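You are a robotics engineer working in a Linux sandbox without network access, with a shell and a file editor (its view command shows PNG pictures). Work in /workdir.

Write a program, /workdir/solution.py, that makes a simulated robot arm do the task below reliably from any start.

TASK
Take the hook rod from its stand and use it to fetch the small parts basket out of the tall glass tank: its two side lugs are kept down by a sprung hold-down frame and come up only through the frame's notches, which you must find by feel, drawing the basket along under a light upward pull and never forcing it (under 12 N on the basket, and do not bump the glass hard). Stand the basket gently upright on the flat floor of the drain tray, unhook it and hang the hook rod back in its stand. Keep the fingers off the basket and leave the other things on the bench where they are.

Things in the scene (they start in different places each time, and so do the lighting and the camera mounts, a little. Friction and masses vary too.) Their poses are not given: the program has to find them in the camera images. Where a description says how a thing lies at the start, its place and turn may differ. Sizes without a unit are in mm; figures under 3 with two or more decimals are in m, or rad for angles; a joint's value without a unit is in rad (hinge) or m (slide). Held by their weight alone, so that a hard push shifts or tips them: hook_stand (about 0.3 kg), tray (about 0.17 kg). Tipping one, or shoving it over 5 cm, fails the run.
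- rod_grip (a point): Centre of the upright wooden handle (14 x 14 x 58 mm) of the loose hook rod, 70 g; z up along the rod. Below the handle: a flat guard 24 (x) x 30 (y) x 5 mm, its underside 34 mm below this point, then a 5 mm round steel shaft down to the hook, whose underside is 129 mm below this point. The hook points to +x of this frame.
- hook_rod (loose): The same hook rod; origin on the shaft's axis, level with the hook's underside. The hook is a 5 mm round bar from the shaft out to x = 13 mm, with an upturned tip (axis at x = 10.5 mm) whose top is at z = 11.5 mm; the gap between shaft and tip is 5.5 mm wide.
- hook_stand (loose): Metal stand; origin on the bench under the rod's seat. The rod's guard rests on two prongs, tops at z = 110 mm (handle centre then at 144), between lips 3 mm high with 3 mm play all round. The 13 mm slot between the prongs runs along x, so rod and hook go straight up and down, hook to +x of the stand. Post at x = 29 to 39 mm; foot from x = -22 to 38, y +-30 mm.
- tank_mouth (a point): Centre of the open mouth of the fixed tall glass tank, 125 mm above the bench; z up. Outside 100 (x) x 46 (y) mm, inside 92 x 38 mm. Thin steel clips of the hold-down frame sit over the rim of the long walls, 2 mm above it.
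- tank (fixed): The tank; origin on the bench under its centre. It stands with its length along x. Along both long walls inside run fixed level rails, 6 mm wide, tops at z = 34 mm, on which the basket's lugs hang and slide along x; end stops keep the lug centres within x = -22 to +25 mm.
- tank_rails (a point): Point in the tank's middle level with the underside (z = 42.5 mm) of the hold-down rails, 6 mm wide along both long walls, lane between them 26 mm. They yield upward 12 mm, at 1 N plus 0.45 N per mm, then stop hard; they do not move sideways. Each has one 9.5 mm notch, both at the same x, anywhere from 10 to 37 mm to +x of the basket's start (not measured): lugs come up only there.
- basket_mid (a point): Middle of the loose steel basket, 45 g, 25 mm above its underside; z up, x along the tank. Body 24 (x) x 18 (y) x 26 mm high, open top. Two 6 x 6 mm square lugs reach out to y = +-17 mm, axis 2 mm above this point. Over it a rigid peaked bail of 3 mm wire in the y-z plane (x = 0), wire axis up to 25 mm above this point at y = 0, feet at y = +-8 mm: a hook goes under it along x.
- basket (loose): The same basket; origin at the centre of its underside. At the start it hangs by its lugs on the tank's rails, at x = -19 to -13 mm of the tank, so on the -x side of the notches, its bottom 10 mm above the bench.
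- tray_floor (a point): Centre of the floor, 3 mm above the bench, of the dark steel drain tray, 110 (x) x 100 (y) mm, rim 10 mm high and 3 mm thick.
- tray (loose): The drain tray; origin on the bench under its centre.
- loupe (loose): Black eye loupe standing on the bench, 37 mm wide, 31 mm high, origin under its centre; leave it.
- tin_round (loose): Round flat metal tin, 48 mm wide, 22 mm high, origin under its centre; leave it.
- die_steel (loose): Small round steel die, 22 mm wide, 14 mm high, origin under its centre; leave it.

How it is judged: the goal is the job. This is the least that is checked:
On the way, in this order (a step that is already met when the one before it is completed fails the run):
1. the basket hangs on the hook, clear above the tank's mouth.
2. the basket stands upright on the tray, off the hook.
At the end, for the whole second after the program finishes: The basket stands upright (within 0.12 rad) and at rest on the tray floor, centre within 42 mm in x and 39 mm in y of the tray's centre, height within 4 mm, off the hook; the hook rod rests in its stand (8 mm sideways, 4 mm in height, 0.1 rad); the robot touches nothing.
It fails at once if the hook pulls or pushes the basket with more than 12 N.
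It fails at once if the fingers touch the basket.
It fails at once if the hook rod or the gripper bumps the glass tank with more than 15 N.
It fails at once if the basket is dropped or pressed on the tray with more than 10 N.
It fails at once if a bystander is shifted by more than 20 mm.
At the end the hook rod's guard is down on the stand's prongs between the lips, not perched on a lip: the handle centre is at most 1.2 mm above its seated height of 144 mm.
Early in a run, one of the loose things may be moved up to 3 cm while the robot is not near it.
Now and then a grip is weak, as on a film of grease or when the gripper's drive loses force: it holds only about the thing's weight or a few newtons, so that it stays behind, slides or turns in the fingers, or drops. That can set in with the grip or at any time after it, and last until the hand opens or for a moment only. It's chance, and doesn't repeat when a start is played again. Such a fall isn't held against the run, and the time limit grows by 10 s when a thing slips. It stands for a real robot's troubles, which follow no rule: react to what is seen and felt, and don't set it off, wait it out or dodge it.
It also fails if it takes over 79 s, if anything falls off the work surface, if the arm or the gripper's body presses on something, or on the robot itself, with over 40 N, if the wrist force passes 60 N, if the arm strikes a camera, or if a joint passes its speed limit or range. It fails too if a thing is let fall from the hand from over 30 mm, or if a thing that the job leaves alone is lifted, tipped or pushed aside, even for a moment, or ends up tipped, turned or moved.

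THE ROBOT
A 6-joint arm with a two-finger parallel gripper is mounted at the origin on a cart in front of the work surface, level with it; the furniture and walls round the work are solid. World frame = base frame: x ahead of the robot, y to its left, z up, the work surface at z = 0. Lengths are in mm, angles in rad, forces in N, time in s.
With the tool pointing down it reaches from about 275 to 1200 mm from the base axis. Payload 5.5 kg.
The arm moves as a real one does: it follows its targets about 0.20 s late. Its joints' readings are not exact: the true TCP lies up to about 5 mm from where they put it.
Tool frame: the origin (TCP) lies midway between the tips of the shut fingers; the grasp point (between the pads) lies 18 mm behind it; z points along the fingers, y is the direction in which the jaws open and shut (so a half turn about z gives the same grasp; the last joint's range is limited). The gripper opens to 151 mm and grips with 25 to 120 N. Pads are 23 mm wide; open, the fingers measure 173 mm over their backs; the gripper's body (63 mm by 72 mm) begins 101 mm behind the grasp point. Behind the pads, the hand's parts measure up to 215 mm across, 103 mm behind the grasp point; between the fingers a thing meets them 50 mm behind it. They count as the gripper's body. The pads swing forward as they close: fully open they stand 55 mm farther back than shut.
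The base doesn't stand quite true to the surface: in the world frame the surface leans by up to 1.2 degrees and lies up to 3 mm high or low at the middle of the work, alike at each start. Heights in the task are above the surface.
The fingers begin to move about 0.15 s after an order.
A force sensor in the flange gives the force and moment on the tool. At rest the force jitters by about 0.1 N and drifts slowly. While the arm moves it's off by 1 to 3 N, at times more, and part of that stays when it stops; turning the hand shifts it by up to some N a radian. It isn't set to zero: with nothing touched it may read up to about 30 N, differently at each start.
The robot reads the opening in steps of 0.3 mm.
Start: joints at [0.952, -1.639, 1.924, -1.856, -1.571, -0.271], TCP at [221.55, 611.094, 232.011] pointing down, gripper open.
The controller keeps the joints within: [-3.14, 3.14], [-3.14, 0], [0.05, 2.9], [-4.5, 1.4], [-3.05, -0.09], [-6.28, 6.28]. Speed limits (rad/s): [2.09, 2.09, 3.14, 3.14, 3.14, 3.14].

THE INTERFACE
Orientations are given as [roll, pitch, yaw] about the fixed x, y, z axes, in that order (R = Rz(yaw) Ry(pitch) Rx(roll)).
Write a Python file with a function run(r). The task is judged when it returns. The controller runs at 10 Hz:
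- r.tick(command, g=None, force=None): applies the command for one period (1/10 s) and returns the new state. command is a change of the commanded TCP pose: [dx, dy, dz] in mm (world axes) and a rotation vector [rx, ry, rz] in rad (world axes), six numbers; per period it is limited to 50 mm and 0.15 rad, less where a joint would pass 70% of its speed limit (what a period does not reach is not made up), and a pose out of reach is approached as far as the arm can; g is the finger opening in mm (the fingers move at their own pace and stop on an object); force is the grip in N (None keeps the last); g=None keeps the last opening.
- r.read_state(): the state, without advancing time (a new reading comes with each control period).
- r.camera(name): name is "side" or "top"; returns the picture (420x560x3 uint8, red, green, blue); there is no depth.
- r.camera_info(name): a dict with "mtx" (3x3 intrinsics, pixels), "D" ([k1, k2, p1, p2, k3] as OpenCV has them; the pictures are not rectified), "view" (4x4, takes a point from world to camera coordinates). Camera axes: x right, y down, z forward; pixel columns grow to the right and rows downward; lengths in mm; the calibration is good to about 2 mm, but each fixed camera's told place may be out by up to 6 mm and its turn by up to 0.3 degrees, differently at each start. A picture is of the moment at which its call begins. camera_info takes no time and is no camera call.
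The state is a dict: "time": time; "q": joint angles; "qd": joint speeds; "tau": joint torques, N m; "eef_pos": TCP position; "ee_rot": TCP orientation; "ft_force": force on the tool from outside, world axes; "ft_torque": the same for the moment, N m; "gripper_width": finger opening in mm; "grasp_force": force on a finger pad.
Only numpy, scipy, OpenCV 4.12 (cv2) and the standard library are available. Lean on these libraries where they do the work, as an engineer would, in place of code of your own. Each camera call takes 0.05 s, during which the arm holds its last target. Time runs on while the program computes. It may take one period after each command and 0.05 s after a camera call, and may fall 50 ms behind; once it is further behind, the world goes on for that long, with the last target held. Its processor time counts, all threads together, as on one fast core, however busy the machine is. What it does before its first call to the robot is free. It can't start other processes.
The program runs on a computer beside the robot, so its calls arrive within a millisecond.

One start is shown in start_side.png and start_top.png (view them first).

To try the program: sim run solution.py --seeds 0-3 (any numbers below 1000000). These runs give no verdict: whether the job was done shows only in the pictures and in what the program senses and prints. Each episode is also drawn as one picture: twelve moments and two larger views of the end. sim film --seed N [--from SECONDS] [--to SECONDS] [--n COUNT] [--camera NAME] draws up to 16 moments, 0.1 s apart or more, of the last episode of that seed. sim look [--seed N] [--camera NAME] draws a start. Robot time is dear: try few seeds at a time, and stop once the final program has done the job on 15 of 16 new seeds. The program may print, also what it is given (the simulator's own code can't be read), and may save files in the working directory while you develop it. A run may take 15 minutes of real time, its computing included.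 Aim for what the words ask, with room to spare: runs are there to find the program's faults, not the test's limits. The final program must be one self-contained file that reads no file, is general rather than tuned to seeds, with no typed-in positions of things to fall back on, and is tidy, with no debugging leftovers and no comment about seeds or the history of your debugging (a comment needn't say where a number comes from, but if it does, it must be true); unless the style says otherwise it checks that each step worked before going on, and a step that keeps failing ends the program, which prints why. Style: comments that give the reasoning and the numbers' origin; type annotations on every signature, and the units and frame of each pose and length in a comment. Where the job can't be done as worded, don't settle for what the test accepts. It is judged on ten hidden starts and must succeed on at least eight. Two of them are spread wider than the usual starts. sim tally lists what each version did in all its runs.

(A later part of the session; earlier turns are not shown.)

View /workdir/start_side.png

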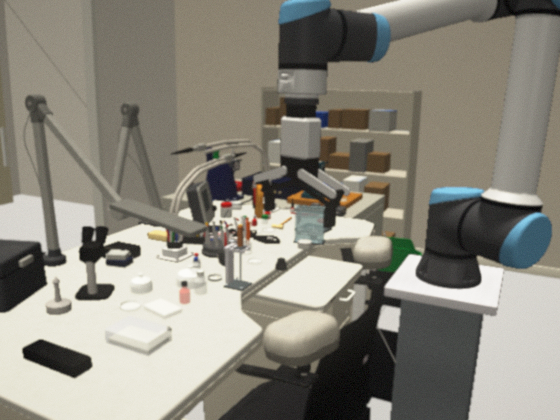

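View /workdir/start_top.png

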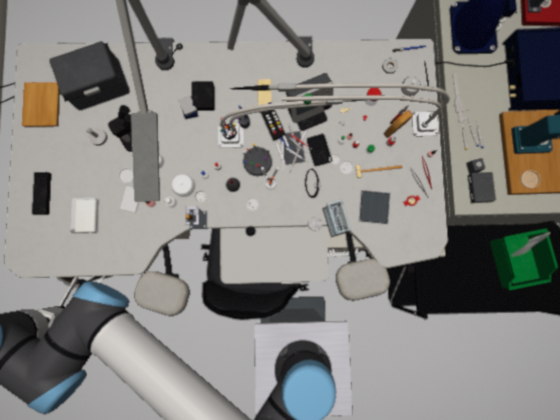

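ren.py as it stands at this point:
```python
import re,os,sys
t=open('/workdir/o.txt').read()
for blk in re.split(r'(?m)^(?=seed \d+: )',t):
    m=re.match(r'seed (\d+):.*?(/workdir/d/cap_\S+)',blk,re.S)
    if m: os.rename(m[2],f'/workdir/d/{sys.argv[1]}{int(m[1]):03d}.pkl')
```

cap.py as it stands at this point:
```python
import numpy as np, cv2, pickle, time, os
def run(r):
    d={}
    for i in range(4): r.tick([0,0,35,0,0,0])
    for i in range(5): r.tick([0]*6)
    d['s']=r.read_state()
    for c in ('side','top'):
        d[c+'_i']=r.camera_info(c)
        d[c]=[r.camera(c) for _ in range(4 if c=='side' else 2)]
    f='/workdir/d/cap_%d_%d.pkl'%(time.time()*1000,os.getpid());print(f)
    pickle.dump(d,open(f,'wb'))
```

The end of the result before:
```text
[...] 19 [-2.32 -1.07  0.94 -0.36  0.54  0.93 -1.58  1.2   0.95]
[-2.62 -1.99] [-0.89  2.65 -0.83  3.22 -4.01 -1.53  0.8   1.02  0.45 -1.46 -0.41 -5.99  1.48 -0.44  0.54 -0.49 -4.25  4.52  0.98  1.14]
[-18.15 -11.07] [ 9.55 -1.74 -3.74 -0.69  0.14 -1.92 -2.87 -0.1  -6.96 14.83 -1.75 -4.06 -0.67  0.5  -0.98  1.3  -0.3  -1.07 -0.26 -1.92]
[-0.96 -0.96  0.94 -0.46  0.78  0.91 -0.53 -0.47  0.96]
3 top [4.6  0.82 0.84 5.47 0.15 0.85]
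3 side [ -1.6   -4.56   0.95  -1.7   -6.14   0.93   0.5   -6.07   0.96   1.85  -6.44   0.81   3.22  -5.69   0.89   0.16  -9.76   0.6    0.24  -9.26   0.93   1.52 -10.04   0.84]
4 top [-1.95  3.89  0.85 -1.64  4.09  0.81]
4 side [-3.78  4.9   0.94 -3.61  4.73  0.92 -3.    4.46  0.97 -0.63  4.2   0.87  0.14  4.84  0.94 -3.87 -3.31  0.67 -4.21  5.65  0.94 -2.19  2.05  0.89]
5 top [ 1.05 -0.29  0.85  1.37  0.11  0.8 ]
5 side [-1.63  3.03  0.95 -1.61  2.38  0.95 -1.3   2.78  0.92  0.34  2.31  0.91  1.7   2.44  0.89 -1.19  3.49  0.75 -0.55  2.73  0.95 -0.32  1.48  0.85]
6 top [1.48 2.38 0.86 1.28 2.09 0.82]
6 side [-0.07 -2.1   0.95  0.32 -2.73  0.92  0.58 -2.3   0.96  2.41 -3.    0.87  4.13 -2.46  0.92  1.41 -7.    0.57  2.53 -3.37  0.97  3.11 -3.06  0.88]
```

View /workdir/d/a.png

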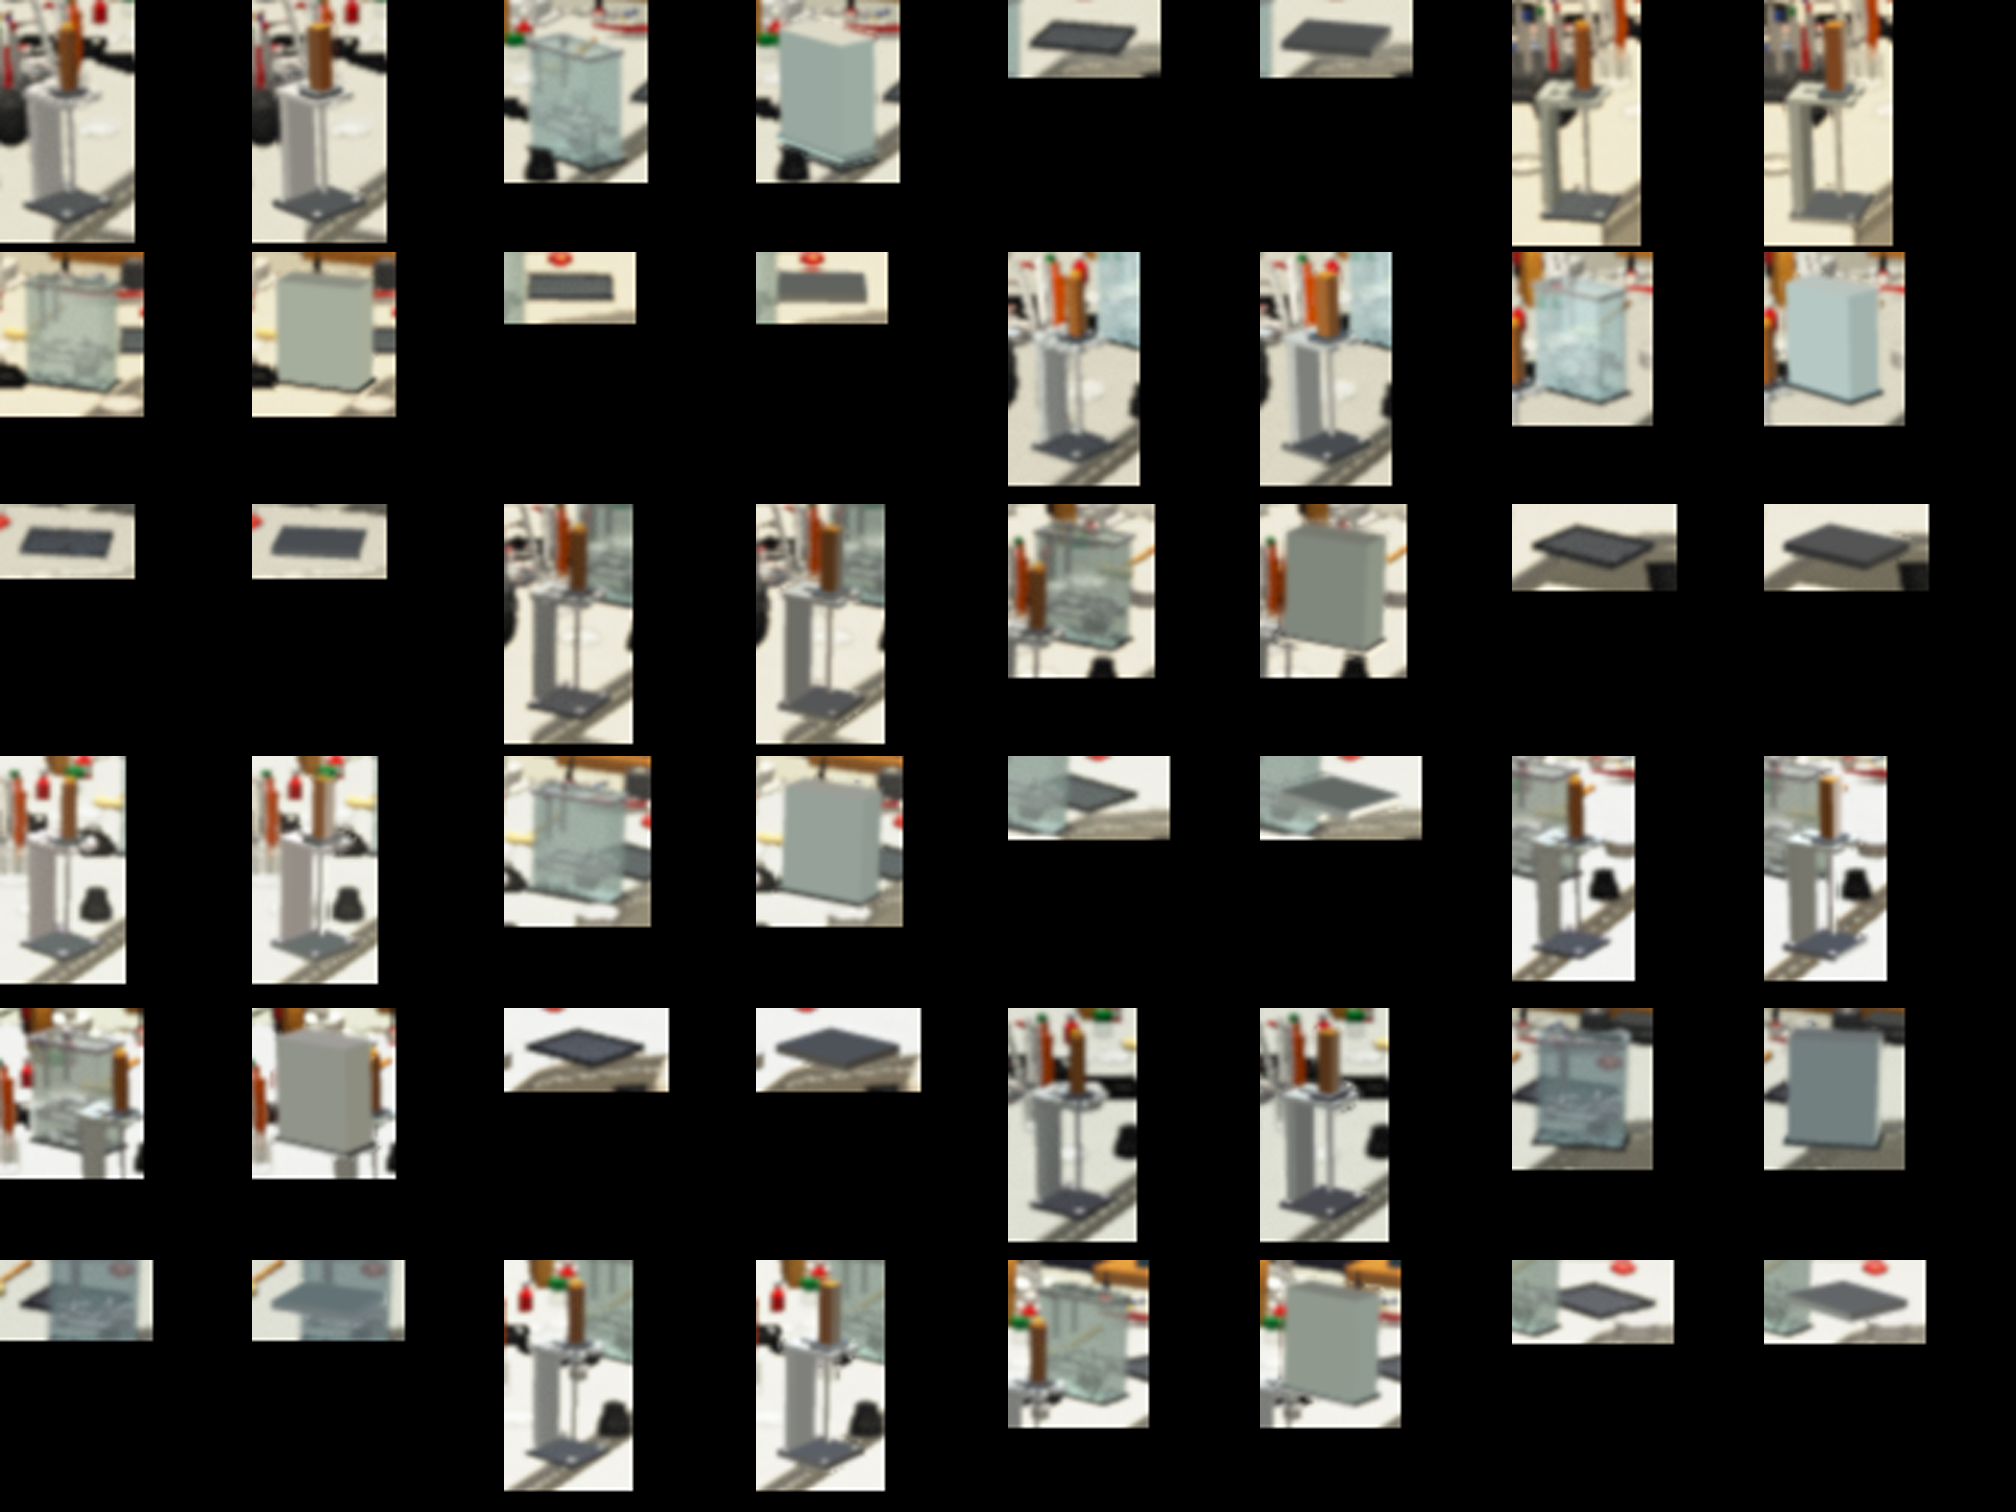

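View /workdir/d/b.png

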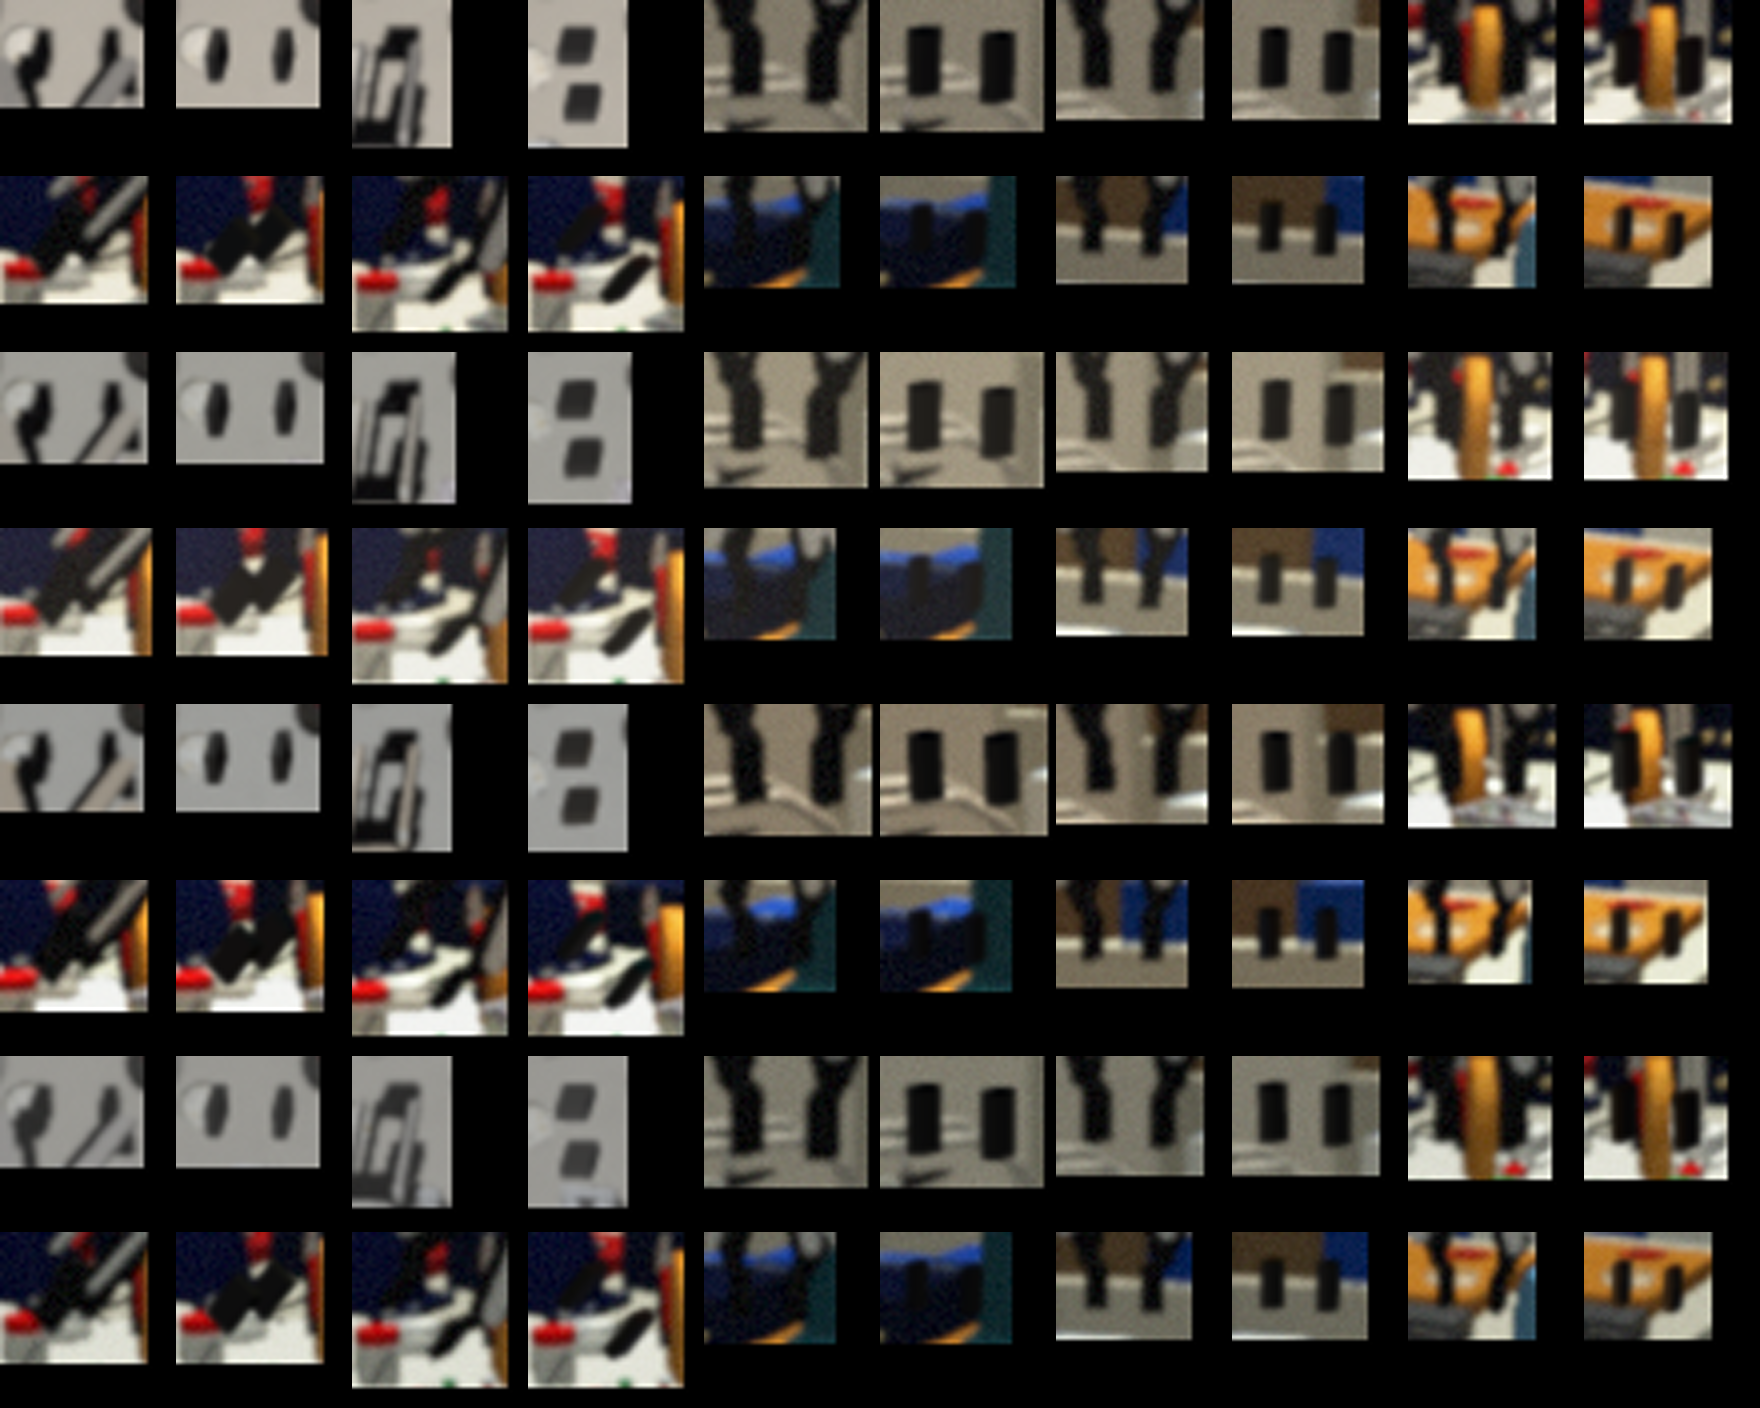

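```bash
cd /workdir; cat > p_vision.py <<'E'
"""Fetch the parts basket from the glass tank with the hook rod."""
from __future__ import annotations

from typing import Any, Callable, Optional, Sequence

import cv2
import numpy as np
from scipy.spatial.transform import Rotation

cv2.setNumThreads(1)

Array = np.ndarray
Pose = tuple[Array, Array]          # origin (mm) and 3x3 rotation, world frame
Window = tuple[int, int, int, int]  # left, top, right, bottom (pixels)
UP = np.array([0.0, 0.0, 1.0])


class Failed(Exception):
    """A step keeps failing; the message says why."""


def turned(yaw: float) -> Array:
    """Rotation by yaw (rad) about the vertical."""
    c, s = np.cos(yaw), np.sin(yaw)
    return np.array([[c, -s, 0.0], [s, c, 0.0], [0.0, 0.0, 1.0]])


# ---------------------------------------------------------------- models

class Shape:
    """Boxes (material, x0, x1, y0, y1, z0, z1), mm in the thing's own frame.

    Materials are painted in the order given. shades holds, per material, the
    rough (top brightness, side brightness, tint) as log ratios to the bench.
    """

    def __init__(self, boxes: Sequence[tuple], shades: Sequence[tuple] = ()) -> None:
        self.material = np.array([b[0] for b in boxes])
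        self.corners = np.array([[(x, y, z) for x in b[1:3] for y in b[3:5] for z in b[5:7]]
                                 for b in boxes], float)
        self.looks = np.zeros((256, 2), np.float32)
        for m, (top, side, tint) in enumerate(shades):
            self.looks[1 + 6 * m:7 + 6 * m] = side, tint
            self.looks[6 + 6 * m, 0] = top


DARK, BRIGHT, WOOD = (-0.8, -0.9, 0.15), (0.1, -0.6, 0.1), (-0.3, -1.0, -1.0)
STAND_BOXES = ([(0, -22, 38, -30, 30, 0, 5)]
               + [(1, x - 2.5, x + 2.5, y - 2.5, y + 2.5, 5, 6) for x in (-16, 32) for y in (-24, 24)]
               + [(2, 29, 39, -16, 16, 5, 106),
                  (4, -19, 39, -21, -6.5, 106, 111), (4, -19, 39, 6.5, 21, 106, 111),
                  (4, 29, 39, -6.5, 6.5, 106, 111)])
STAND_SHADES = (DARK, BRIGHT, BRIGHT, BRIGHT, BRIGHT, DARK, WOOD)
ROD_BOXES = [(3, -2, 2, -2, 2, 0, 95), (5, -12, 12, -15, 15, 95, 100), (6, -6, 6, -6, 6, 100, 158)]
SEAT = 15.0
EMPTY_STAND = Shape(STAND_BOXES, STAND_SHADES)
FULL_STAND = Shape(STAND_BOXES + [(*b[:5], b[5] + SEAT, b[6] + SEAT) for b in ROD_BOXES], STAND_SHADES)
ROD = Shape(ROD_BOXES)
TANK = Shape([(0, -54, 54, -27, 27, 0, 5), (1, -50, 50, -23, 23, 5, 125),
              (2, -41, 41, -18, 18, 45, 45), (3, -41, 41, -11, 11, 42, 42), (4, -28, -4, -9, 9, 36, 36),
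              (5, -50, 50, -23, -19, 120, 125), (5, -50, 50, 19, 23, 120, 125),
              (5, -50, -46, -23, 23, 120, 125), (5, 46, 50, -23, 23, 120, 125)],
             [(-0.6, -0.6, 0.1), (-0.35, -0.35, 0.08), (-0.15, -0.15, 0.1), (-0.3, -0.3, 0.1),
              (-0.15, -0.15, 0.1), (0.05, -0.25, 0.08)])
TRAY = Shape([(0, -54.5, 54.5, -49.5, 49.5, 0, 10)], [DARK])


def pads(opening: float) -> Shape:
    """The two finger pads in the tool frame at this opening (mm)."""
    a = opening / 2
    return Shape([(0, -11, 11, a, a + 9, -40, -2), (0, -11, 11, -a - 9, -a, -40, -2)])


# ---------------------------------------------------------------- cameras

FINE = 4
BLUR = 0.75
FACES = np.array([[0, 1, 3, 2], [4, 5, 7, 6], [0, 1, 5, 4], [2, 3, 7, 6], [0, 2, 6, 4], [1, 3, 7, 5]])


def soften(fine: Array) -> Array:
    """Turn a supersampled drawing into what the camera would give."""
    small = cv2.resize(fine, None, fx=1 / FINE, fy=1 / FINE, interpolation=cv2.INTER_AREA)
    return cv2.GaussianBlur(small, (0, 0), BLUR)


def cues(image: Array) -> Array:
    """Brightness and blue-over-red tint of a top picture, as log ratios to the bench."""
    log = np.log(cv2.GaussianBlur(image, (0, 0), 0.5) + 8)
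    both = np.dstack([log.mean(2), log[..., 2] - log[..., 0]])
    h, w = both.shape[:2]
    return both - np.median(both[h // 4:h * 2 // 3:2, w // 4:w * 3 // 4:2], axis=(0, 1))


class Camera:
    """A fixed camera, with the model fitting that is done in its pictures."""

    def __init__(self, r: Any, name: str) -> None:
        info = r.camera_info(name)
        self.r, self.name = r, name
        self.K = np.array(info["mtx"], float)
        self.D = np.array(info["D"], float)
        view = np.array(info["view"], float)
        self.R = view[:3, :3]
        self.centre = -self.R.T @ view[:3, 3]

    def grab(self, count: int = 1) -> Array:
        return np.mean([self.r.camera(self.name) for _ in range(count)], axis=0, dtype=np.float32)

    def project(self, points: Array) -> Array:
        local = (points - self.centre) @ self.R.T
        n = local[..., :2] / local[..., 2:]
        r2 = (n * n).sum(-1, keepdims=True)
        return n * (1 + r2 * (self.D[0] + r2 * (self.D[1] + r2 * self.D[4]))) * self.K.diagonal()[:2] + self.K[:2, 2]

    def at_height(self, pixel: Array, z: float) -> Array:
        n = cv2.undistortPoints(np.array(pixel, float).reshape(1, 1, 2), self.K, self.D).ravel()
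        ray = self.R.T @ np.append(n, 1.0)
        return self.centre + ray * (z - self.centre[2]) / ray[2]

    def window(self, shape: Shape, pose: Pose, margin: int) -> Window:
        uv = self.project(shape.corners @ pose[1].T + pose[0]).reshape(-1, 2)
        lo = np.maximum(np.floor(uv.min(0)) - margin, 0)
        hi = np.minimum(np.ceil(uv.max(0)) + margin + 1, (560, 420))
        if (hi - lo < 4).any():
            raise Failed(f"a thing lies outside the {self.name} picture")
        return int(lo[0]), int(lo[1]), int(hi[0]), int(hi[1])

    def draw(self, shape: Shape, pose: Pose, win: Window) -> Array:
        uv = self.project(shape.corners @ pose[1].T + pose[0])
        fixed = np.round(((uv - win[:2] + 0.5) * FINE - 0.5) * 16).astype(np.int32)
        eye = pose[1].T @ (self.centre - pose[0])
        facing = np.stack([eye < shape.corners[:, 0], eye > shape.corners[:, 7]], -1).reshape(-1, 6)
        labels = np.zeros(((win[3] - win[1]) * FINE, (win[2] - win[0]) * FINE), np.uint8)
        far_first = -np.linalg.norm(shape.corners.mean(1) - eye, axis=1)
        for b in np.lexsort((far_first, shape.material)):
            for f in np.flatnonzero(facing[b]):
                cv2.fillConvexPoly(labels, fixed[b, FACES[f]], int(1 + 6 * shape.material[b] + f), cv2.LINE_8, 4)
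        return labels

    def match(self, cue: Array, shape: Shape, origin: Array, yaws: Array, reach: int) -> tuple[float, Array, float]:
        best = (-1.0, origin, 0.0)
        weight = np.float32([1, 2])
        for yaw in yaws:
            pose = (origin, turned(yaw))
            win, wide = self.window(shape, pose, 3), self.window(shape, pose, 3 + reach)
            template = soften(shape.looks[self.draw(shape, pose, win)]) * weight
            scores = cv2.matchTemplate(cue[wide[1]:wide[3], wide[0]:wide[2]] * weight, template, cv2.TM_CCOEFF_NORMED)
            _, score, _, corner = cv2.minMaxLoc(scores)
            if score > best[0]:
                pixel = self.project(origin) + corner + wide[:2] - win[:2]
                best = (score, self.at_height(pixel, origin[2]), float(yaw))
        return best

    def fit(self, image: Array, shape: Shape, place: Callable[[Array], Pose], start: Sequence[float],
            steps: Sequence[float], empty: Optional[Array] = None, rounds: int = 3) -> tuple[Array, float]:
        p, steps = np.array(start, float), np.array(steps, float)
        for left in range(rounds - 1, -1, -1):
            win = self.window(shape, place(p), 6)
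            crop = np.s_[win[1]:win[3], win[0]:win[2]]
            hole = (soften((self.draw(shape, place(p), win) > 0).astype(np.float32)) > 0.03).astype(np.uint8)
            if left:
                hole = cv2.dilate(hole, np.ones((3, 3), np.uint8))
            inside = hole > 0
            seen = image[crop][inside]
            behind = (empty[crop] if empty is not None else
                      cv2.inpaint(image[crop].astype(np.uint8), hole, 2, cv2.INPAINT_TELEA))[inside].astype(float)
            weight = np.ones(len(seen))
            for _ in range(3):
                labels = self.draw(shape, place(p), win)
                faces = np.flatnonzero(np.bincount(labels.ravel())[1:]) + 1
                cover = np.stack([soften((labels == k).astype(np.float32))[inside] for k in faces], 1)
                own = seen - (1 - cover.sum(1))[:, None] * behind
                mean = cover.T @ seen / cover.sum(0).clip(1e-6)[:, None]
                for _ in range(2):
                    weighted = cover.T * weight
                    colours = np.linalg.solve(weighted @ cover + 0.05 * np.eye(len(faces)), weighted @ own + 0.05 * mean)
                    residual = own - cover @ colours
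                    error = np.sqrt((residual ** 2).mean(1))
                    weight = 1 / (1 + (error / max(2.5 * np.median(error), 4)) ** 2)
                palette = np.zeros((256, 4), np.float32)
                palette[faces, :3], palette[0, 3] = colours, 1
                slopes = []
                for d in np.diag(steps):
                    a, b = (soften(palette[self.draw(shape, place(q), win)])[inside] for q in (p + d, p - d))
                    slopes.append(((a - b)[:, :3] + (a - b)[:, 3:] * behind).ravel() / 2)
                jac = np.array(slopes)
                weighted = jac * np.repeat(weight, 3)
                move = np.linalg.solve(weighted @ jac.T + np.eye(len(p)), weighted @ residual.ravel())
                p += np.clip(1.3 * move, -3, 3) * steps
        return p, float(1 - (residual ** 2).sum() / max(((seen - behind) ** 2).sum(), 1.0))


# ---------------------------------------------------------------- finding things

AREA_X, AREA_Y, CELL = np.arange(320, 820, 5), np.arange(-600, 560, 5), 5


def plan_view(top: Camera, picture: Array, z: float) -> Array:
    grid = np.stack(np.meshgrid(AREA_X, AREA_Y, [z], indexing="ij"), -1)[:, :, 0]
    return cv2.remap(picture, top.project(grid).astype(np.float32), None, cv2.INTER_LINEAR)


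def peaks(score: Array, count: int) -> list[tuple[int, int]]:
    score, found = score.copy(), []
    for _ in range(count):
        _, _, _, (j, i) = cv2.minMaxLoc(score)
        found.append((i, j))
        cv2.circle(score, (j, i), 10, -9.0, -1)
    return found


def oblongs(plan: Array, length: float, width: float, count: int) -> list[tuple[Array, Array]]:
    a, b = np.meshgrid(*[np.arange(-17, 18) * CELL] * 2, indexing="ij")
    yaws, scores = np.arange(-9, 9) * np.pi / 18, []
    for yaw in yaws:
        c, s = np.cos(yaw), np.sin(yaw)
        beyond = np.maximum(abs(a * c + b * s) - length / 2, abs(b * c - a * s) - width / 2)
        core, ring = beyond < -3, (beyond > 4) & (beyond < 15)
        scores.append(cv2.filter2D(plan, -1, core / core.sum() - ring / ring.sum()))
    return [(np.array([AREA_X[i], AREA_Y[j], 0.0]), yaws[np.argmax([s[i, j] for s in scores])] + np.array([-0.1, 0, 0.1]))
            for i, j in peaks(np.max(scores, 0), count)]


def refine(top: Camera, image: Array, shape: Shape, origin: Array, yaw: float) -> tuple[Array, float]:
    p, _ = top.fit(image, shape, lambda q: (np.array([q[0], q[1], origin[2]]), turned(q[2])),
                   (origin[0], origin[1], yaw), (1, 1, 0.03))
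    return np.array([p[0], p[1], origin[2]]), float(p[2])


def find(top: Camera, image: Array, cue: Array, name: str) -> tuple[Array, float]:
    light, tint = cue[..., 0], cue[..., 1]
    blue, dark = np.clip(tint / 0.05, 0, 1) * (tint < 0.45), np.clip((-light - 0.3) / 0.2, 0, 1)
    if name == "tray":
        shape, guesses = TRAY, oblongs(plan_view(top, blue * dark, 8), 110, 100, 2)
    elif name == "tank":
        shape, guesses = TANK, oblongs(plan_view(top, blue * np.clip((light + 0.8) / 0.25, 0, 1), 70), 112, 56, 5)
    else:
        handle = cv2.GaussianBlur(np.clip(-tint - 0.2, 0, 0.6), (0, 0), 1.2) * cv2.GaussianBlur(blue, (0, 0), 5)
        shape, guesses = FULL_STAND, [(np.array([AREA_X[i], AREA_Y[j], 0.0]), np.arange(-10, 10) * np.pi / 10)
                                      for i, j in peaks(plan_view(top, handle, 165), 4)]
    res = [top.match(cue, shape, origin, yaws, 6) for origin, yaws in guesses]
    score, origin, yaw = max(res, key=lambda m: m[0])
    print(name, np.round([m[0] for m in res], 2), origin.round(1), round(yaw,2), end=' ')
    return refine(top, image, shape, origin, yaw)
E
cat > t6.py <<'E'
from p_vision import *
import pickle,glob,time
np.set_printoptions(precision=2,suppress=True,linewidth=220)
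PS,PT,PR=pickle.load(open('d/all.pkl','rb'))
class R:
    def __init__(s,d):s.d=d
    def camera_info(s,n):return s.d[n+'_i']
for nm,P in (('stand',PS),('tank',PT),('tray',PR)):
  for i,f in enumerate(sorted(glob.glob('d/s0*.pkl'))):
    d=pickle.load(open(f,'rb'));cam=Camera(R(d),'top');img=d['top'][0].astype(np.float32);cue=cues(img)
    t0=time.process_time();o,y=find(cam,img,cue,nm);print(i,np.r_[o[:2],y]-P[i],round(time.process_time()-t0,2))
E
OMP_NUM_THREADS=1 python3 t6.py
```

```text
stand [0.78 0.39 0.25 0.27] [483.4 352.    0. ] 0.0 0 [0.32 0.57 0.  ] 0.38
stand [0.88 0.42 0.3  0.26] [480.1 401.8   0. ] 0.31 1 [-0.1   0.32  0.01] 0.28
stand [0.81 0.42 0.26 0.29] [498.6 288.5   0. ] 0.0 2 [0.21 0.25 0.  ] 0.27
stand [0.72 0.23 0.41 0.43] [473.6 312.    0. ] 0.0 3 [-0.05  0.19 -0.  ] 0.27
stand [0.75 0.24 0.4  0.48] [482.1 241.7   0. ] 0.0 4 [0.19 0.15 0.  ] 0.27
stand [0.95 0.23 0.4  0.47] [448.5 180.    0. ] 0.0 5 [ 0.14  0.03 -0.  ] 0.26
stand [0.81 0.39 0.24 0.44] [483.5 270.2   0. ] 0.0 6 [-0.05  0.17  0.  ] 0.31
stand [0.94 0.24 0.41 0.44] [460.  218.4   0. ] -0.31 7 [0.05 0.06 0.  ] 0.27
stand [0.75 0.43 0.28 0.49] [483.6 308.5   0. ] 0.0 8 [ 0.16  0.22 -0.  ] 0.29
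stand [0.93 0.25 0.38 0.45] [522.1 273.8   0. ] 0.0 9 [ 0.22  0.09 -0.  ] 0.36
stand [0.68 0.43 0.44 0.26] [460.1 243.5   0. ] 0.0 10 [0.01 0.09 0.  ] 0.33
stand [0.95 0.27 0.39 0.3 ] [440.  173.4   0. ] -0.31 11 [ 0.03  0.12 -0.  ] 0.37
stand [0.8  0.25 0.39 0.46] [496.9 307.4   0. ] 0.0 12 [ 0.19  0.4  -0.  ] 0.35
stand [0.95 0.24 0.4  0.4 ] [473.5 193.4   0. ] 0.0 13 [ 0.02  0.18 -0.  ] 0.27
stand [0.95 0.25 0.41 0.46] [443.5 168.4   0. ] 0.31 14 [0.09 0.02 0.  ] 0.29
stand [0.95 0.25 0.41 0.41] [480.  198.4   0. ] -0.31 15 [0.05 0.07 0.  ] 0.31
stand [0.96 0.24 0.41 0.44] [433.5 163.5   0. ] 0.0 16 [-0.05 -0.05  0.  ] 0.32
stand [0.78 0.4  0.22 0.51] [470.1 263.4   0. ] 0.0 17 [ 0.09  0.2  -0.  ] 0.29
stand [0.69 0.25 0.42 0.46] [463.5 258.5   0. ] 0.0 18 [0.05 0.38 0.  ] 0.29
stand [0.84 0.42 0.25 0.31] [503.6 313.5   0. ] -0.31 19 [ 0.12  0.28 -0.  ] 0.31
tank [0.85 0.12 0.35 0.27 0.39] [506.5  60.    0. ] -0.35 0 [0.24 0.03 0.  ] 0.25
tank [0.75 0.53 0.3  0.14 0.38] [531.5 -79.9   0. ] 0.1 1 [-0.75  0.03 -0.  ] 0.26
tank [0.72 0.37 0.39 0.19 0.15] [584.1 -28.1   0. ] -0.45 2 [-15.16   3.41  -0.01] 0.31
tank [0.88 0.38 0.35 0.13 0.22] [590.   13.5   0. ] 0.0 3 [0.02 0.04 0.  ] 0.33
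tank [0.72 0.12 0.34 0.34 0.22] [516.5 -69.8   0. ] 0.0 4 [ 0.01  0.29 -0.  ] 0.35
tank [0.52 0.11 0.33 0.33 0.26] [597.7 -24.8   0. ] -0.27 5 [-17.43   5.46   0.  ] 0.36
tank [0.83 0.12 0.36 0.31 0.19] [468.5 -85.    0. ] 0.27 6 [ 0.04 -0.17  0.  ] 0.36
tank [0.64 0.11 0.35 0.21 0.34] [ 578.5 -108.6    0. ] -0.17 7 [ 0.32 -0.13  0.  ] 0.36
tank [0.76 0.28 0.46 0.3  0.19] [494.5  -1.1   0. ] -0.17 8 [-14.87   5.06   0.01] 0.35
tank [0.54 0.11 0.3  0.07 0.18] [ 598.6 -100.     0. ] -0.35 9 [-0.38  0.18 -0.  ] 0.37
tank [0.8  0.18 0.34 0.25 0.37] [497.9 -44.7   0. ] -0.17 10 [-0.38  0.1   0.  ] 0.35
tank [0.84 0.37 0.01 0.32 0.27] [515.    3.5   0. ] 0.0 11 [-0.02  0.07 -0.01] 0.34
tank [0.82 0.13 0.33 0.32 0.48] [476.4 103.4   0. ] 0.1 12 [-0.28  0.1  -0.  ] 0.33
tank [0.87 0.33 0.32 0.5  0.17] [474.9  66.5   0. ] 0.27 13 [ 0.35 -0.09 -0.  ] 0.34
tank [0.66 0.38 0.14 0.43 0.35] [464.9 -68.4   0. ] -0.25 14 [ 0.18 -0.19 -0.  ] 0.27
tank [0.72 0.13 0.29 0.34 0.41] [571.5   5.    0. ] 0.27 15 [0.05 0.35 0.  ] 0.24
tank [0.74 0.09 0.35 0.28 0.33] [556.4 -99.9   0. ] 0.1 16 [-0.08  0.02  0.  ] 0.27
tank [0.77 0.04 0.24 0.27 0.17] [430. -75.   0.] 0.1 17 [-0.04  0.13 -0.  ] 0.27
tank [0.85 0.19 0.38 0.33 0.28] [520.  30.   0.] 0.17 18 [-0.01 -0.03  0.  ] 0.24
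tank [0.79 0.48 0.28 0.42 0.15] [537.9 -69.8   0. ] 0.0 19 [-2.19  0.49  0.  ] 0.23
tray [0.9  0.74] [ 483.5 -200.1    0. ] 0.07 0 [-0.19 -0.41  0.  ] 0.2
tray [0.96 0.63] [ 495. -270.    0.] 0.35 1 [ 0.27 -0.39  0.  ] 0.22
tray [0.98 0.53] [ 445. -340.    0.] 0.17 2 [ 0.15 -0.63 -0.  ] 0.22
tray [0.66 0.74] [713.7 135.    0. ] 0.25 3 [269.63 263.17   0.38] 0.21
tray [0.86 0.64] [ 503.5 -210.2    0. ] -0.25 4 [-0.42 -0.35  0.  ] 0.22
tray [0.75 0.64] [ 450. -225.    0.] -0.35 5 [-0.59 -0.29 -0.  ] 0.22
tray [0.97 0.73] [ 555. -235.    0.] 0.0 6 [-0.24 -0.21 -0.  ] 0.22
tray [0.94 0.71] [ 528.5 -235.1    0. ] -0.35 7 [-0.41 -0.2  -0.  ] 0.21
tray [0.69 0.43] [ 438.3 -252.2    0. ] -0.07 8 [-0.32 -0.51  0.01] 0.2
tray [0.84 0.72] [ 473.5 -185.1    0. ] 0.45 9 [ 0.01 -0.61  0.  ] 0.22
tray [0.91 0.55] [ 485. -200.    0.] 0.35 10 [-0.12 -0.49  0.  ] 0.22
tray [0.82 0.72] [ 415. -185.    0.] 0.0 11 [-0.26 -0.4   0.  ] 0.21
tray [0.79 0.72] [ 460. -150.    0.] 0.35 12 [-0.25 -0.68  0.  ] 0.22
tray [0.99 0.73] [ 524.9 -258.4    0. ] 0.0 13 [-0.11 -0.42  0.  ] 0.21
tray [0.97 0.73] [ 553.5 -265.2    0. ] -0.1 14 [-0.03 -0.67 -0.  ] 0.2
tray [0.9  0.72] [ 400. -220.    0.] 0.35 15 [ 0.29 -0.35 -0.  ] 0.22
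tray [0.8  0.63] [ 483.5 -243.6    0. ] -0.07 16 [-0.22 -0.51  0.  ] 0.21
tray [0.84 0.57] [ 455. -215.    0.] 0.0 17 [-0.24 -0.54  0.01] 0.22
tray [0.94 0.73] [ 515.  -253.5    0. ] -0.35 18 [-0.43 -0.56 -0.  ] 0.21
tray [0.97 0.33] [ 515. -270.    0.] 0.0 19 [-0.13 -0.3  -0.  ] 0.21
```

```bash
cd /workdir; python3 - <<'E'
s=open('p_vision.py').read()
a=s.index('def oblongs');b=s.index('def refine')
s=s[:a]+'''def oblongs(plan: Array, length: float, width: float, count: int) -> list[tuple[float, Array, Array]]:
    a, b = np.meshgrid(*[np.arange(-17, 18) * CELL] * 2, indexing="ij")
    yaws, scores = np.arange(-9, 9) * np.pi / 18, []
    for yaw in yaws:
        c, s = np.cos(yaw), np.sin(yaw)
        beyond = np.maximum(abs(a * c + b * s) - length / 2, abs(b * c - a * s) - width / 2)
        core, ring = beyond < -3, (beyond > 4) & (beyond < 15)
        scores.append(cv2.filter2D(plan, -1, core / core.sum() - ring / ring.sum()))
    best, turn = np.max(scores, 0), yaws[np.argmax(scores, 0)]
    return [(float(best[i, j]), np.array([AREA_X[i], AREA_Y[j], 0.0]), turn[i, j] + np.array([-0.1, 0, 0.1]))
            for i, j in peaks(best, count)]


'''+s[b:]
a=s.index('def find')
s=s[:a]+'''def find(top: Camera, image: Array, name: str) -> tuple[Array, float]:
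    cue = cues(image)
    light, tint = cue[..., 0], cue[..., 1]
    blue = np.clip(tint / 0.05, 0, 1) * (tint < 0.45)
    if name == "tray":
        shape, guesses = TRAY, oblongs(plan_view(top, blue * np.clip((-light - 0.3) / 0.2, 0, 1), 8), 110, 100, 2)
    elif name == "tank":
        shape, guesses = TANK, oblongs(plan_view(top, blue * np.clip((light + 0.8) / 0.25, 0, 1), 70), 112, 56, 4)
    else:
        handle = cv2.GaussianBlur(np.clip(-tint - 0.2, 0, 0.6), (0, 0), 1.2) * cv2.GaussianBlur(blue, (0, 0), 5)
        shape, guesses = FULL_STAND, [(1.0, np.array([AREA_X[i], AREA_Y[j], 0.0]), np.arange(-10, 10) * np.pi / 10)
                                      for i, j in peaks(plan_view(top, handle, 165), 3)]
    cue[..., 0] = np.maximum(light, shape.looks[:, 0].min())
    matches = [top.match(cue, shape, origin, yaws, 6) for _, origin, yaws in guesses]
    scores = [g[0] * m[0] for g, m in zip(guesses, matches)]
    if DEBUG: print(name, np.round(scores, 2), end=' ')
    if max(scores) < 0.25:
        raise Failed(f"the {name} is not to be seen")
    _, origin, yaw = matches[int(np.argmax(scores))]
    return refine(top, image, shape, origin, yaw)
DEBUG=True
'''
open('p_vision.py','w').write(s)
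E
sed -i 's/img,cue,nm/img,nm/' t6.py; OMP_NUM_THREADS=1 python3 t6.py | cut -c1-70 | pr -2 -t -w 150
cat > p_arm.py <<'E'

# ---------------------------------------------------------------- the arm
DT = 0.1
LEVER = 0.40

def down(yaw: float, tilt: float = 0.0) -> Rotation:
    return Rotation.from_euler("x", tilt) * Rotation.from_euler("xyz", (np.pi, 0.0, yaw + np.pi / 2))


class Arm:
    def __init__(self, r: Any) -> None:
        self.r = r
        self.state = r.read_state()
        self.target = np.array(self.state["eef_pos"], float)
        self.rot = Rotation.from_euler("xyz", self.state["ee_rot"])
        self.yaw, self.tilt = float(self.state["ee_rot"][2]) - np.pi / 2, 0.0
        self.bias = np.zeros(6)

    @property
    def at(self) -> Array:
        return np.array(self.state["eef_pos"], float)

    def wrench(self) -> Array:
        return np.concatenate([self.state["ft_force"], self.state["ft_torque"]])

    def step(self, target=None, rot=None, g=None, force=None) -> None:
        target = self.target if target is None else np.array(target, float)
        rot = self.rot if rot is None else rot
        self.state = self.r.tick([*(target - self.target), *(rot * self.rot.inv()).as_rotvec()], g, force)
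        self.target, self.rot = target, rot

    def wait(self, ticks: int) -> None:
        for _ in range(ticks):
            self.step()

    def move(self, goal, yaw=None, tilt=0.0, speed=250.0, g=None) -> None:
        start, yaw0, tilt0 = self.target, self.yaw, self.tilt
        yaw = yaw0 if yaw is None else yaw
        distance, angle = np.linalg.norm(goal - start), np.hypot(yaw - yaw0, tilt - tilt0)
        n = int(np.ceil(max(1.5 * distance / speed, np.sqrt(6 * distance / 900), 1.5 * angle / 1.45, DT) / DT))
        for t in np.arange(1, n + 1) / n:
            u = t * t * (3 - 2 * t)
            self.step(start + (goal - start) * u, down(yaw0 + (yaw - yaw0) * u, tilt0 + (tilt - tilt0) * u), g)
        self.yaw, self.tilt = yaw, tilt

    def zero(self, settle=3, ticks=3) -> None:
        self.wait(settle)
        samples = []
        for _ in range(ticks):
            self.step()
            samples.append(self.wrench())
        self.bias = np.mean(samples, 0)

    def force(self) -> Array:
        w = self.wrench() - self.bias
        return np.array([-w[4] / LEVER, w[3] / LEVER, w[2]])

    def probe(self, direction, reach, speed, limit):
        start = self.target
        for s in np.append(np.arange(speed * DT, reach, speed * DT), [reach] * 3):
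            self.step(start + direction * s)
            if -self.force() @ direction > limit:
                hit = self.at
                self.step(hit)
                return hit
        return None
E
cat > p_exp.py <<'E'
def mark(*a): print('%.1f'%REC.t(),*[np.round(x,2) if not isinstance(x,str) and x is not None else x for x in a])
def calib(cam,arm,bg,n):
    R=arm.rot.as_matrix();at=arm.at;img=cam.grab(n)
    pl=lambda q:(at+cam.R[0]*q[0]+cam.R[1]*q[1],R)
    q,sc=cam.fit(img,pads(arm.state['gripper_width']),pl,(0,0),(1,1),bg,4)
    cam.K[:2,2]+=cam.project(pl(q)[0])-cam.project(at);mark(cam.name,q,sc);return img
def run(r):
    top,side=Camera(r,'top'),Camera(r,'side');arm=Arm(r)
    T0=top.grab()
    st,sy=find(top,T0,'stand');mark(st,sy)
    arm.move(arm.target+[0,0,130],g=40)
    S0=side.grab(3)
    tk,ty=find(top,T0,'tank');tr,_=find(top,T0,'tray');mark(tk,ty,tr)
    px=[top.project(p+[0,0,h]) for p,h in ((tk,60),(tr,5),(st,100))]
    arm.move(st+[20,70,215],0,-.8,speed=350);arm.wait(5)
    T1=calib(top,arm,T0,1)
    tk,tr,st=[top.at_height(p,h)-[0,0,h] for p,h in zip(px,(60,5,100))]
    mark('again',*refine(top,T1,FULL_STAND,st,sy),st)
    arm.move(st+[0,0,190],sy);arm.wait(5)
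    S1=calib(side,arm,S0,2)
    lat=np.cross(st-side.centre,UP);lat/=np.linalg.norm(lat)
    q,sc=side.fit(S0,FULL_STAND,lambda q:(st+lat*q[0]+UP*q[1],turned(sy)),(0,0),(1,1),rounds=4);mark('stand side',q,sc)
    st=st+UP*q[1]
    G=st+[0,0,123];arm.move(G);arm.zero();side.grab(2)
    arm.step(g=0,force=80);arm.wait(8);mark('grip',arm.state['gripper_width'],arm.state['grasp_force'],arm.force());side.grab(2)
    H=np.array([0,0,108.])
    arm.move(G+[0,0,130],speed=120);arm.zero();mark('lifted');side.grab(2);top.grab()
    X,Y=turned(ty)[:,0],turned(ty)[:,1]
    P=lambda x,y,z:tk+X*x+Y*y+UP*z+H
    arm.move(P(53,0,145),ty-np.pi);arm.move(P(53,0,133));arm.zero();side.grab(2);top.grab()
    hit=arm.probe(-UP,16,5,1.5);arm.wait(4);mark('rim',hit-P(53,0,125),arm.force(),hit-H);tk[2]+=(hit-P(53,0,125))[2]
    arm.move(P(53,0,133));arm.move(P(15,0,133));arm.move(P(15,0,65),speed=80);arm.zero()
    mark('down',arm.probe(-UP,25,10,1.5));arm.zero()
    ys=[]
    for sg in (1,-1):
        hit=arm.probe(Y*sg,16,6,.6);arm.wait(3);ys.append((hit-P(0,0,0))@Y);mark('y',ys[-1],arm.force());arm.move(P(15,0,40));arm.zero()
    tk+=Y*np.mean(ys)
    arm.move(P(15,0,40));arm.zero();side.grab(2)
    hit=arm.probe(-X,42,8,1.2);arm.wait(3);mark('x',(arm.at-P(0,0,0))@X,arm.force())
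    arm.move(arm.target+X*2);arm.zero()
    hit=arm.probe(UP,22,4,3.);arm.wait(4);mark('up',(arm.at-P(0,0,0))[2],arm.force());side.grab(2)
    hit=arm.probe(X,50,5,3.);arm.wait(4);mark('draw',(arm.at-P(0,0,0))@X,arm.force());side.grab(2)
    arm.move(arm.target-X*3);arm.wait(3)
    hit=arm.probe(UP,25,6,4.);mark('out',hit)
    if hit is None:
        arm.move(arm.target+UP*120,speed=100);arm.wait(5);side.grab(2)
        arm.move(np.r_[tr[:2],arm.target[2]]);arm.move(tr+H+UP*55);arm.zero();side.grab(2);top.grab()
        hit=arm.probe(-UP,55,6,1.5);mark('tray',hit-H);arm.wait(3);side.grab(2)
    FR.update(tk=tk,ty=ty,H=H,st=st,sy=sy,tr=tr)
E
cat > rec.py <<'E'

import pickle as _pk, time as _tm, os as _os
FR={}
class Rec:
    def __init__(s,r): s.r=r;s.log=[];s.shots=[];s.info={c:r.camera_info(c) for c in('top','side')}
    def t(s): return s.r.read_state()['time']
    def tick(s,c,g=None,f=None):
        st=s.r.tick(c,g,f);s.log.append(dict(st,cmd=np.array(c)));return st
    def read_state(s): return s.r.read_state()
    def camera_info(s,n): return s.r.camera_info(n)
    def camera(s,n):
        st=s.r.read_state();im=s.r.camera(n);s.shots.append((n,st,im));return im
_run=run
def run(r):
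    global REC
    REC=Rec(r)
    try:_run(REC)
    finally:
        print('END t=%.1f'%REC.t())
        f='/workdir/d/cap_%d_%d.pkl'%(_tm.time()*1000,_os.getpid());print(f)
        _pk.dump(dict(log=REC.log,shots=REC.shots,info=REC.info,fr=FR),open(f,'wb'))
E
cat p_vision.py p_arm.py p_exp.py rec.py > dev.py; sim run dev.py --seeds 3-4 > o.txt; python3 ren.py e; cat o.txt
```

```text
stand [0.78 0.41 0.25] 0 [0.32 0.57 0.	] 0.24				   tank [0.61 0.09 0.13 0.11] 10 [-0.18	 0.02 -0.  ] 0.24
stand [0.89 0.43 0.3 ] 1 [-0.1	 0.32  0.01] 0.24			   tank [0.81 0.24 0.01 0.12] 11 [-0.02	 0.07 -0.01] 0.23
stand [0.86 0.43 0.26] 2 [0.19 0.31 0.	] 0.23				   tank [0.73 0.09 0.18 0.14] 12 [-0.28	 0.1  -0.  ] 0.23
stand [0.79 0.23 0.42] 3 [-0.05	 0.19 -0.  ] 0.22			   tank [0.8  0.16 0.11 0.2 ] 13 [ 0.35 -0.09 -0.  ] 0.25
stand [0.81 0.24 0.41] 4 [0.29 0.14 0.	] 0.22				   tank [0.6  0.23 0.08 0.24] 14 [0.03 0.08 0.	] 0.34
stand [0.95 0.23 0.41] 5 [ 0.14	 0.03 -0.  ] 0.21			   tank [0.63 0.09 0.14 0.18] 15 [0.05 0.35 0.	] 0.27
stand [0.81 0.4	 0.24] 6 [-0.05	 0.17  0.  ] 0.22			   tank [0.65 0.04 0.15 0.11] 16 [-0.08	 0.02  0.  ] 0.24
stand [0.94 0.24 0.42] 7 [0.05 0.06 0.	] 0.26				   tank [0.47 0.02 0.1	0.08] 17 [-0.04	 0.13 -0.  ] 0.26
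stand [0.81 0.44 0.27] 8 [ 0.16	 0.22 -0.  ] 0.24			   tank [0.73 0.13 0.22 0.14] 18 [-0.01 -0.03  0.  ] 0.24
stand [0.94 0.25 0.4 ] 9 [ 0.22	 0.09 -0.  ] 0.29			   tank [0.67 0.23 0.13 0.14] 19 [-2.19	 0.49  0.  ] 0.35
stand [0.69 0.44 0.44] 10 [0.01 0.09 0.	 ] 0.26				   tray [0.9  0.51] 0 [-0.19 -0.41  0.	] 0.32
stand [0.95 0.27 0.42] 11 [ 0.03  0.12 -0.  ] 0.23			   tray [0.95 0.24] 1 [ 0.27 -0.39  0.	] 0.33
stand [0.84 0.25 0.4 ] 12 [ 0.17  0.33 -0.  ] 0.23			   tray [0.97 0.14] 2 [ 0.15 -0.63 -0.	] 0.32
stand [0.95 0.24 0.4 ] 13 [ 0.02  0.18 -0.  ] 0.24			   tray [0.73 0.52] 3 [-0.2  -0.14 -0.	] 0.31
stand [0.95 0.25 0.42] 14 [0.09 0.02 0.	 ] 0.22				   tray [0.89 0.35] 4 [-0.42 -0.35  0.	] 0.32
stand [0.95 0.25 0.42] 15 [0.05 0.07 0.	 ] 0.22				   tray [0.81 0.38] 5 [-0.61 -0.31 -0.	] 0.33
stand [0.96 0.24 0.42] 16 [-0.05 -0.05	0.  ] 0.23			   tray [0.96 0.4 ] 6 [-0.24 -0.21 -0.	] 0.3
stand [0.78 0.4	 0.22] 17 [ 0.09  0.2  -0.  ] 0.22			   tray [0.95 0.44] 7 [-0.41 -0.2  -0.	] 0.32
stand [0.76 0.25 0.43] 18 [0.05 0.38 0.	 ] 0.23				   tray [0.77 0.16] 8 [-0.39 -0.41  0.	] 0.32
stand [0.84 0.42 0.25] 19 [ 0.12  0.28 -0.  ] 0.23			   tray [0.85 0.43] 9 [ 0.01 -0.61  0.	] 0.33
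tank [0.75 0.08 0.16 0.18] 0 [0.24 0.03 0.  ] 0.25			   tray [0.89 0.22] 10 [-0.12 -0.49  0.	 ] 0.33
tank [0.69 0.23 0.11 0.08] 1 [-0.75  0.03 -0.  ] 0.26			   tray [0.83 0.4 ] 11 [-0.26 -0.4   0.	 ] 0.31
tank [0.61 0.21 0.15 0.11] 2 [-15.34   4.95   0.04] 0.3			   tray [0.82 0.45] 12 [-0.25 -0.68  0.	 ] 0.33
tank [0.82 0.22 0.17 0.08] 3 [0.02 0.04 0.  ] 0.23			   tray [0.97 0.37] 13 [-0.11 -0.42  0.	 ] 0.32
tank [0.66 0.07 0.19 0.14] 4 [ 0.01  0.29 -0.  ] 0.23			   tray [0.94 0.4 ] 14 [-0.03 -0.67 -0.	 ] 0.31
tank [0.42 0.08 0.14 0.16] 5 [-17.43   5.46   0.  ] 0.25		   tray [0.87 0.33] 15 [ 0.29 -0.35 -0.	 ] 0.26
tank [0.76 0.08 0.21 0.14] 6 [ 0.04 -0.17  0.  ] 0.24			   tray [0.86 0.37] 16 [-0.22 -0.51  0.	 ] 0.22
tank [0.59 0.07 0.19 0.13] 7 [-0.26  0.26  0.  ] 0.24			   tray [0.85 0.19] 17 [-0.24 -0.54  0.01] 0.23
tank [0.45 0.08 0.12 0.07] 8 [-14.69   4.94   0.01] 0.24		   tray [0.95 0.51] 18 [-0.46 -0.35 -0.	 ] 0.25
tank [0.52 0.07 0.12 0.11] 9 [-0.38  0.18 -0.  ] 0.25			   tray [0.96 0.14] 19 [-0.13 -0.3  -0.	 ] 0.21
seed 3: ran (54.43 s, 0.68 s of it while the program computed)
  peaks (forces smoothed over 0.04 s; joint_speed as a share of its limit): {'wrist_N': 58.94, 'joint_speed': 0.38}
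  printed:
    stand [0.79 0.23 0.42] 0.2 [473.42 311.09   0.  ] 0.04
    tank [0.82 0.23 0.17 0.08] tray [0.73 0.52] 1.7 [588.34  12.45   0.  ] 0.02 [ 440.29 -128.5     0.  ]
    4.0 top [ 3.46 -0.21] 0.87
    4.0 again [473.3  314.93   0.  ] 0.03 [473.23 314.87   0.  ]
    5.5 side [-0.53 -5.06] 0.94
    5.5 stand side [ 1.21 -1.6 ] 0.97
    7.8 grip 13.77 6.04 [-0.17 -0.06 -0.37]
    10.2 lifted
    15.4 rim [ 3.93 -0.86 13.62] [  0.93  -0.24 -38.71] [645.06  16.44 138.62]
    20.9 down None
    24.7 y 15.48 [ 0.01 -0.8  -0.04]
    27.5 y -7.15 [0.07 1.32 0.22]
    35.1 x -26.99 [ 0.36 -0.02 -0.22]
    40.6 up 55.76 [ 1.16 -0.04 -2.12]
    51.3 draw 24.86 [-0.17 -0.02 -0.52]
    53.0 out [609.74  21.07 181.92]
    END t=53.0
    /workdir/d/cap_1799217338810_1641.pkl
seed 4: ran (72.35 s, 0.75 s of it while the program computed)
  peaks (forces smoothed over 0.04 s; joint_speed as a share of its limit): {'wrist_N': 9.7, 'joint_speed': 0.42}
  printed:
    stand [0.81 0.24 0.41] 0.2 [480.26 240.93   0.  ] -0.25
    tank [0.67 0.07 0.19 0.14] tray [0.89 0.39] 1.8 [517.33 -67.99   0.  ] -0.04 [ 502.02 -208.07    0.  ]
    4.2 top [-3.3   2.46] 0.86
    4.3 again [482.9  237.27   0.  ] -0.25 [482.85 237.29   0.  ]
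    5.8 side [-2.18  3.7 ] 0.9
    5.8 stand side [-1.03 -0.45] 0.96
    8.1 grip 10.96 80.25 [-0.15  0.05  5.79]
    10.5 lifted
    16.7 rim [ 0.13 -0.07  2.17] [-0.3   0.16  2.11] [573.12 -73.88 127.17]
    22.2 down None
    25.6 y 13.16 [-0.12 -1.42 -0.6 ]
    28.7 y -9.51 [-0.12  1.28  0.8 ]
    36.3 x -26.98 [0.49 0.01 0.03]
    41.5 up 54.58 [ 1.49 -0.16 -2.27]
    52.2 draw 24.86 [-0.61  0.03 -0.5 ]
    57.2 out None
    70.6 tray [ 504.98 -212.31    7.81]
    END t=71.0
    /workdir/d/cap_1799217347545_1640.pkl
seed 3 drawn, picture: /workdir/pics/film_29_3.png
seed 4 drawn, picture: /workdir/pics/film_29_4.png
2 run
```

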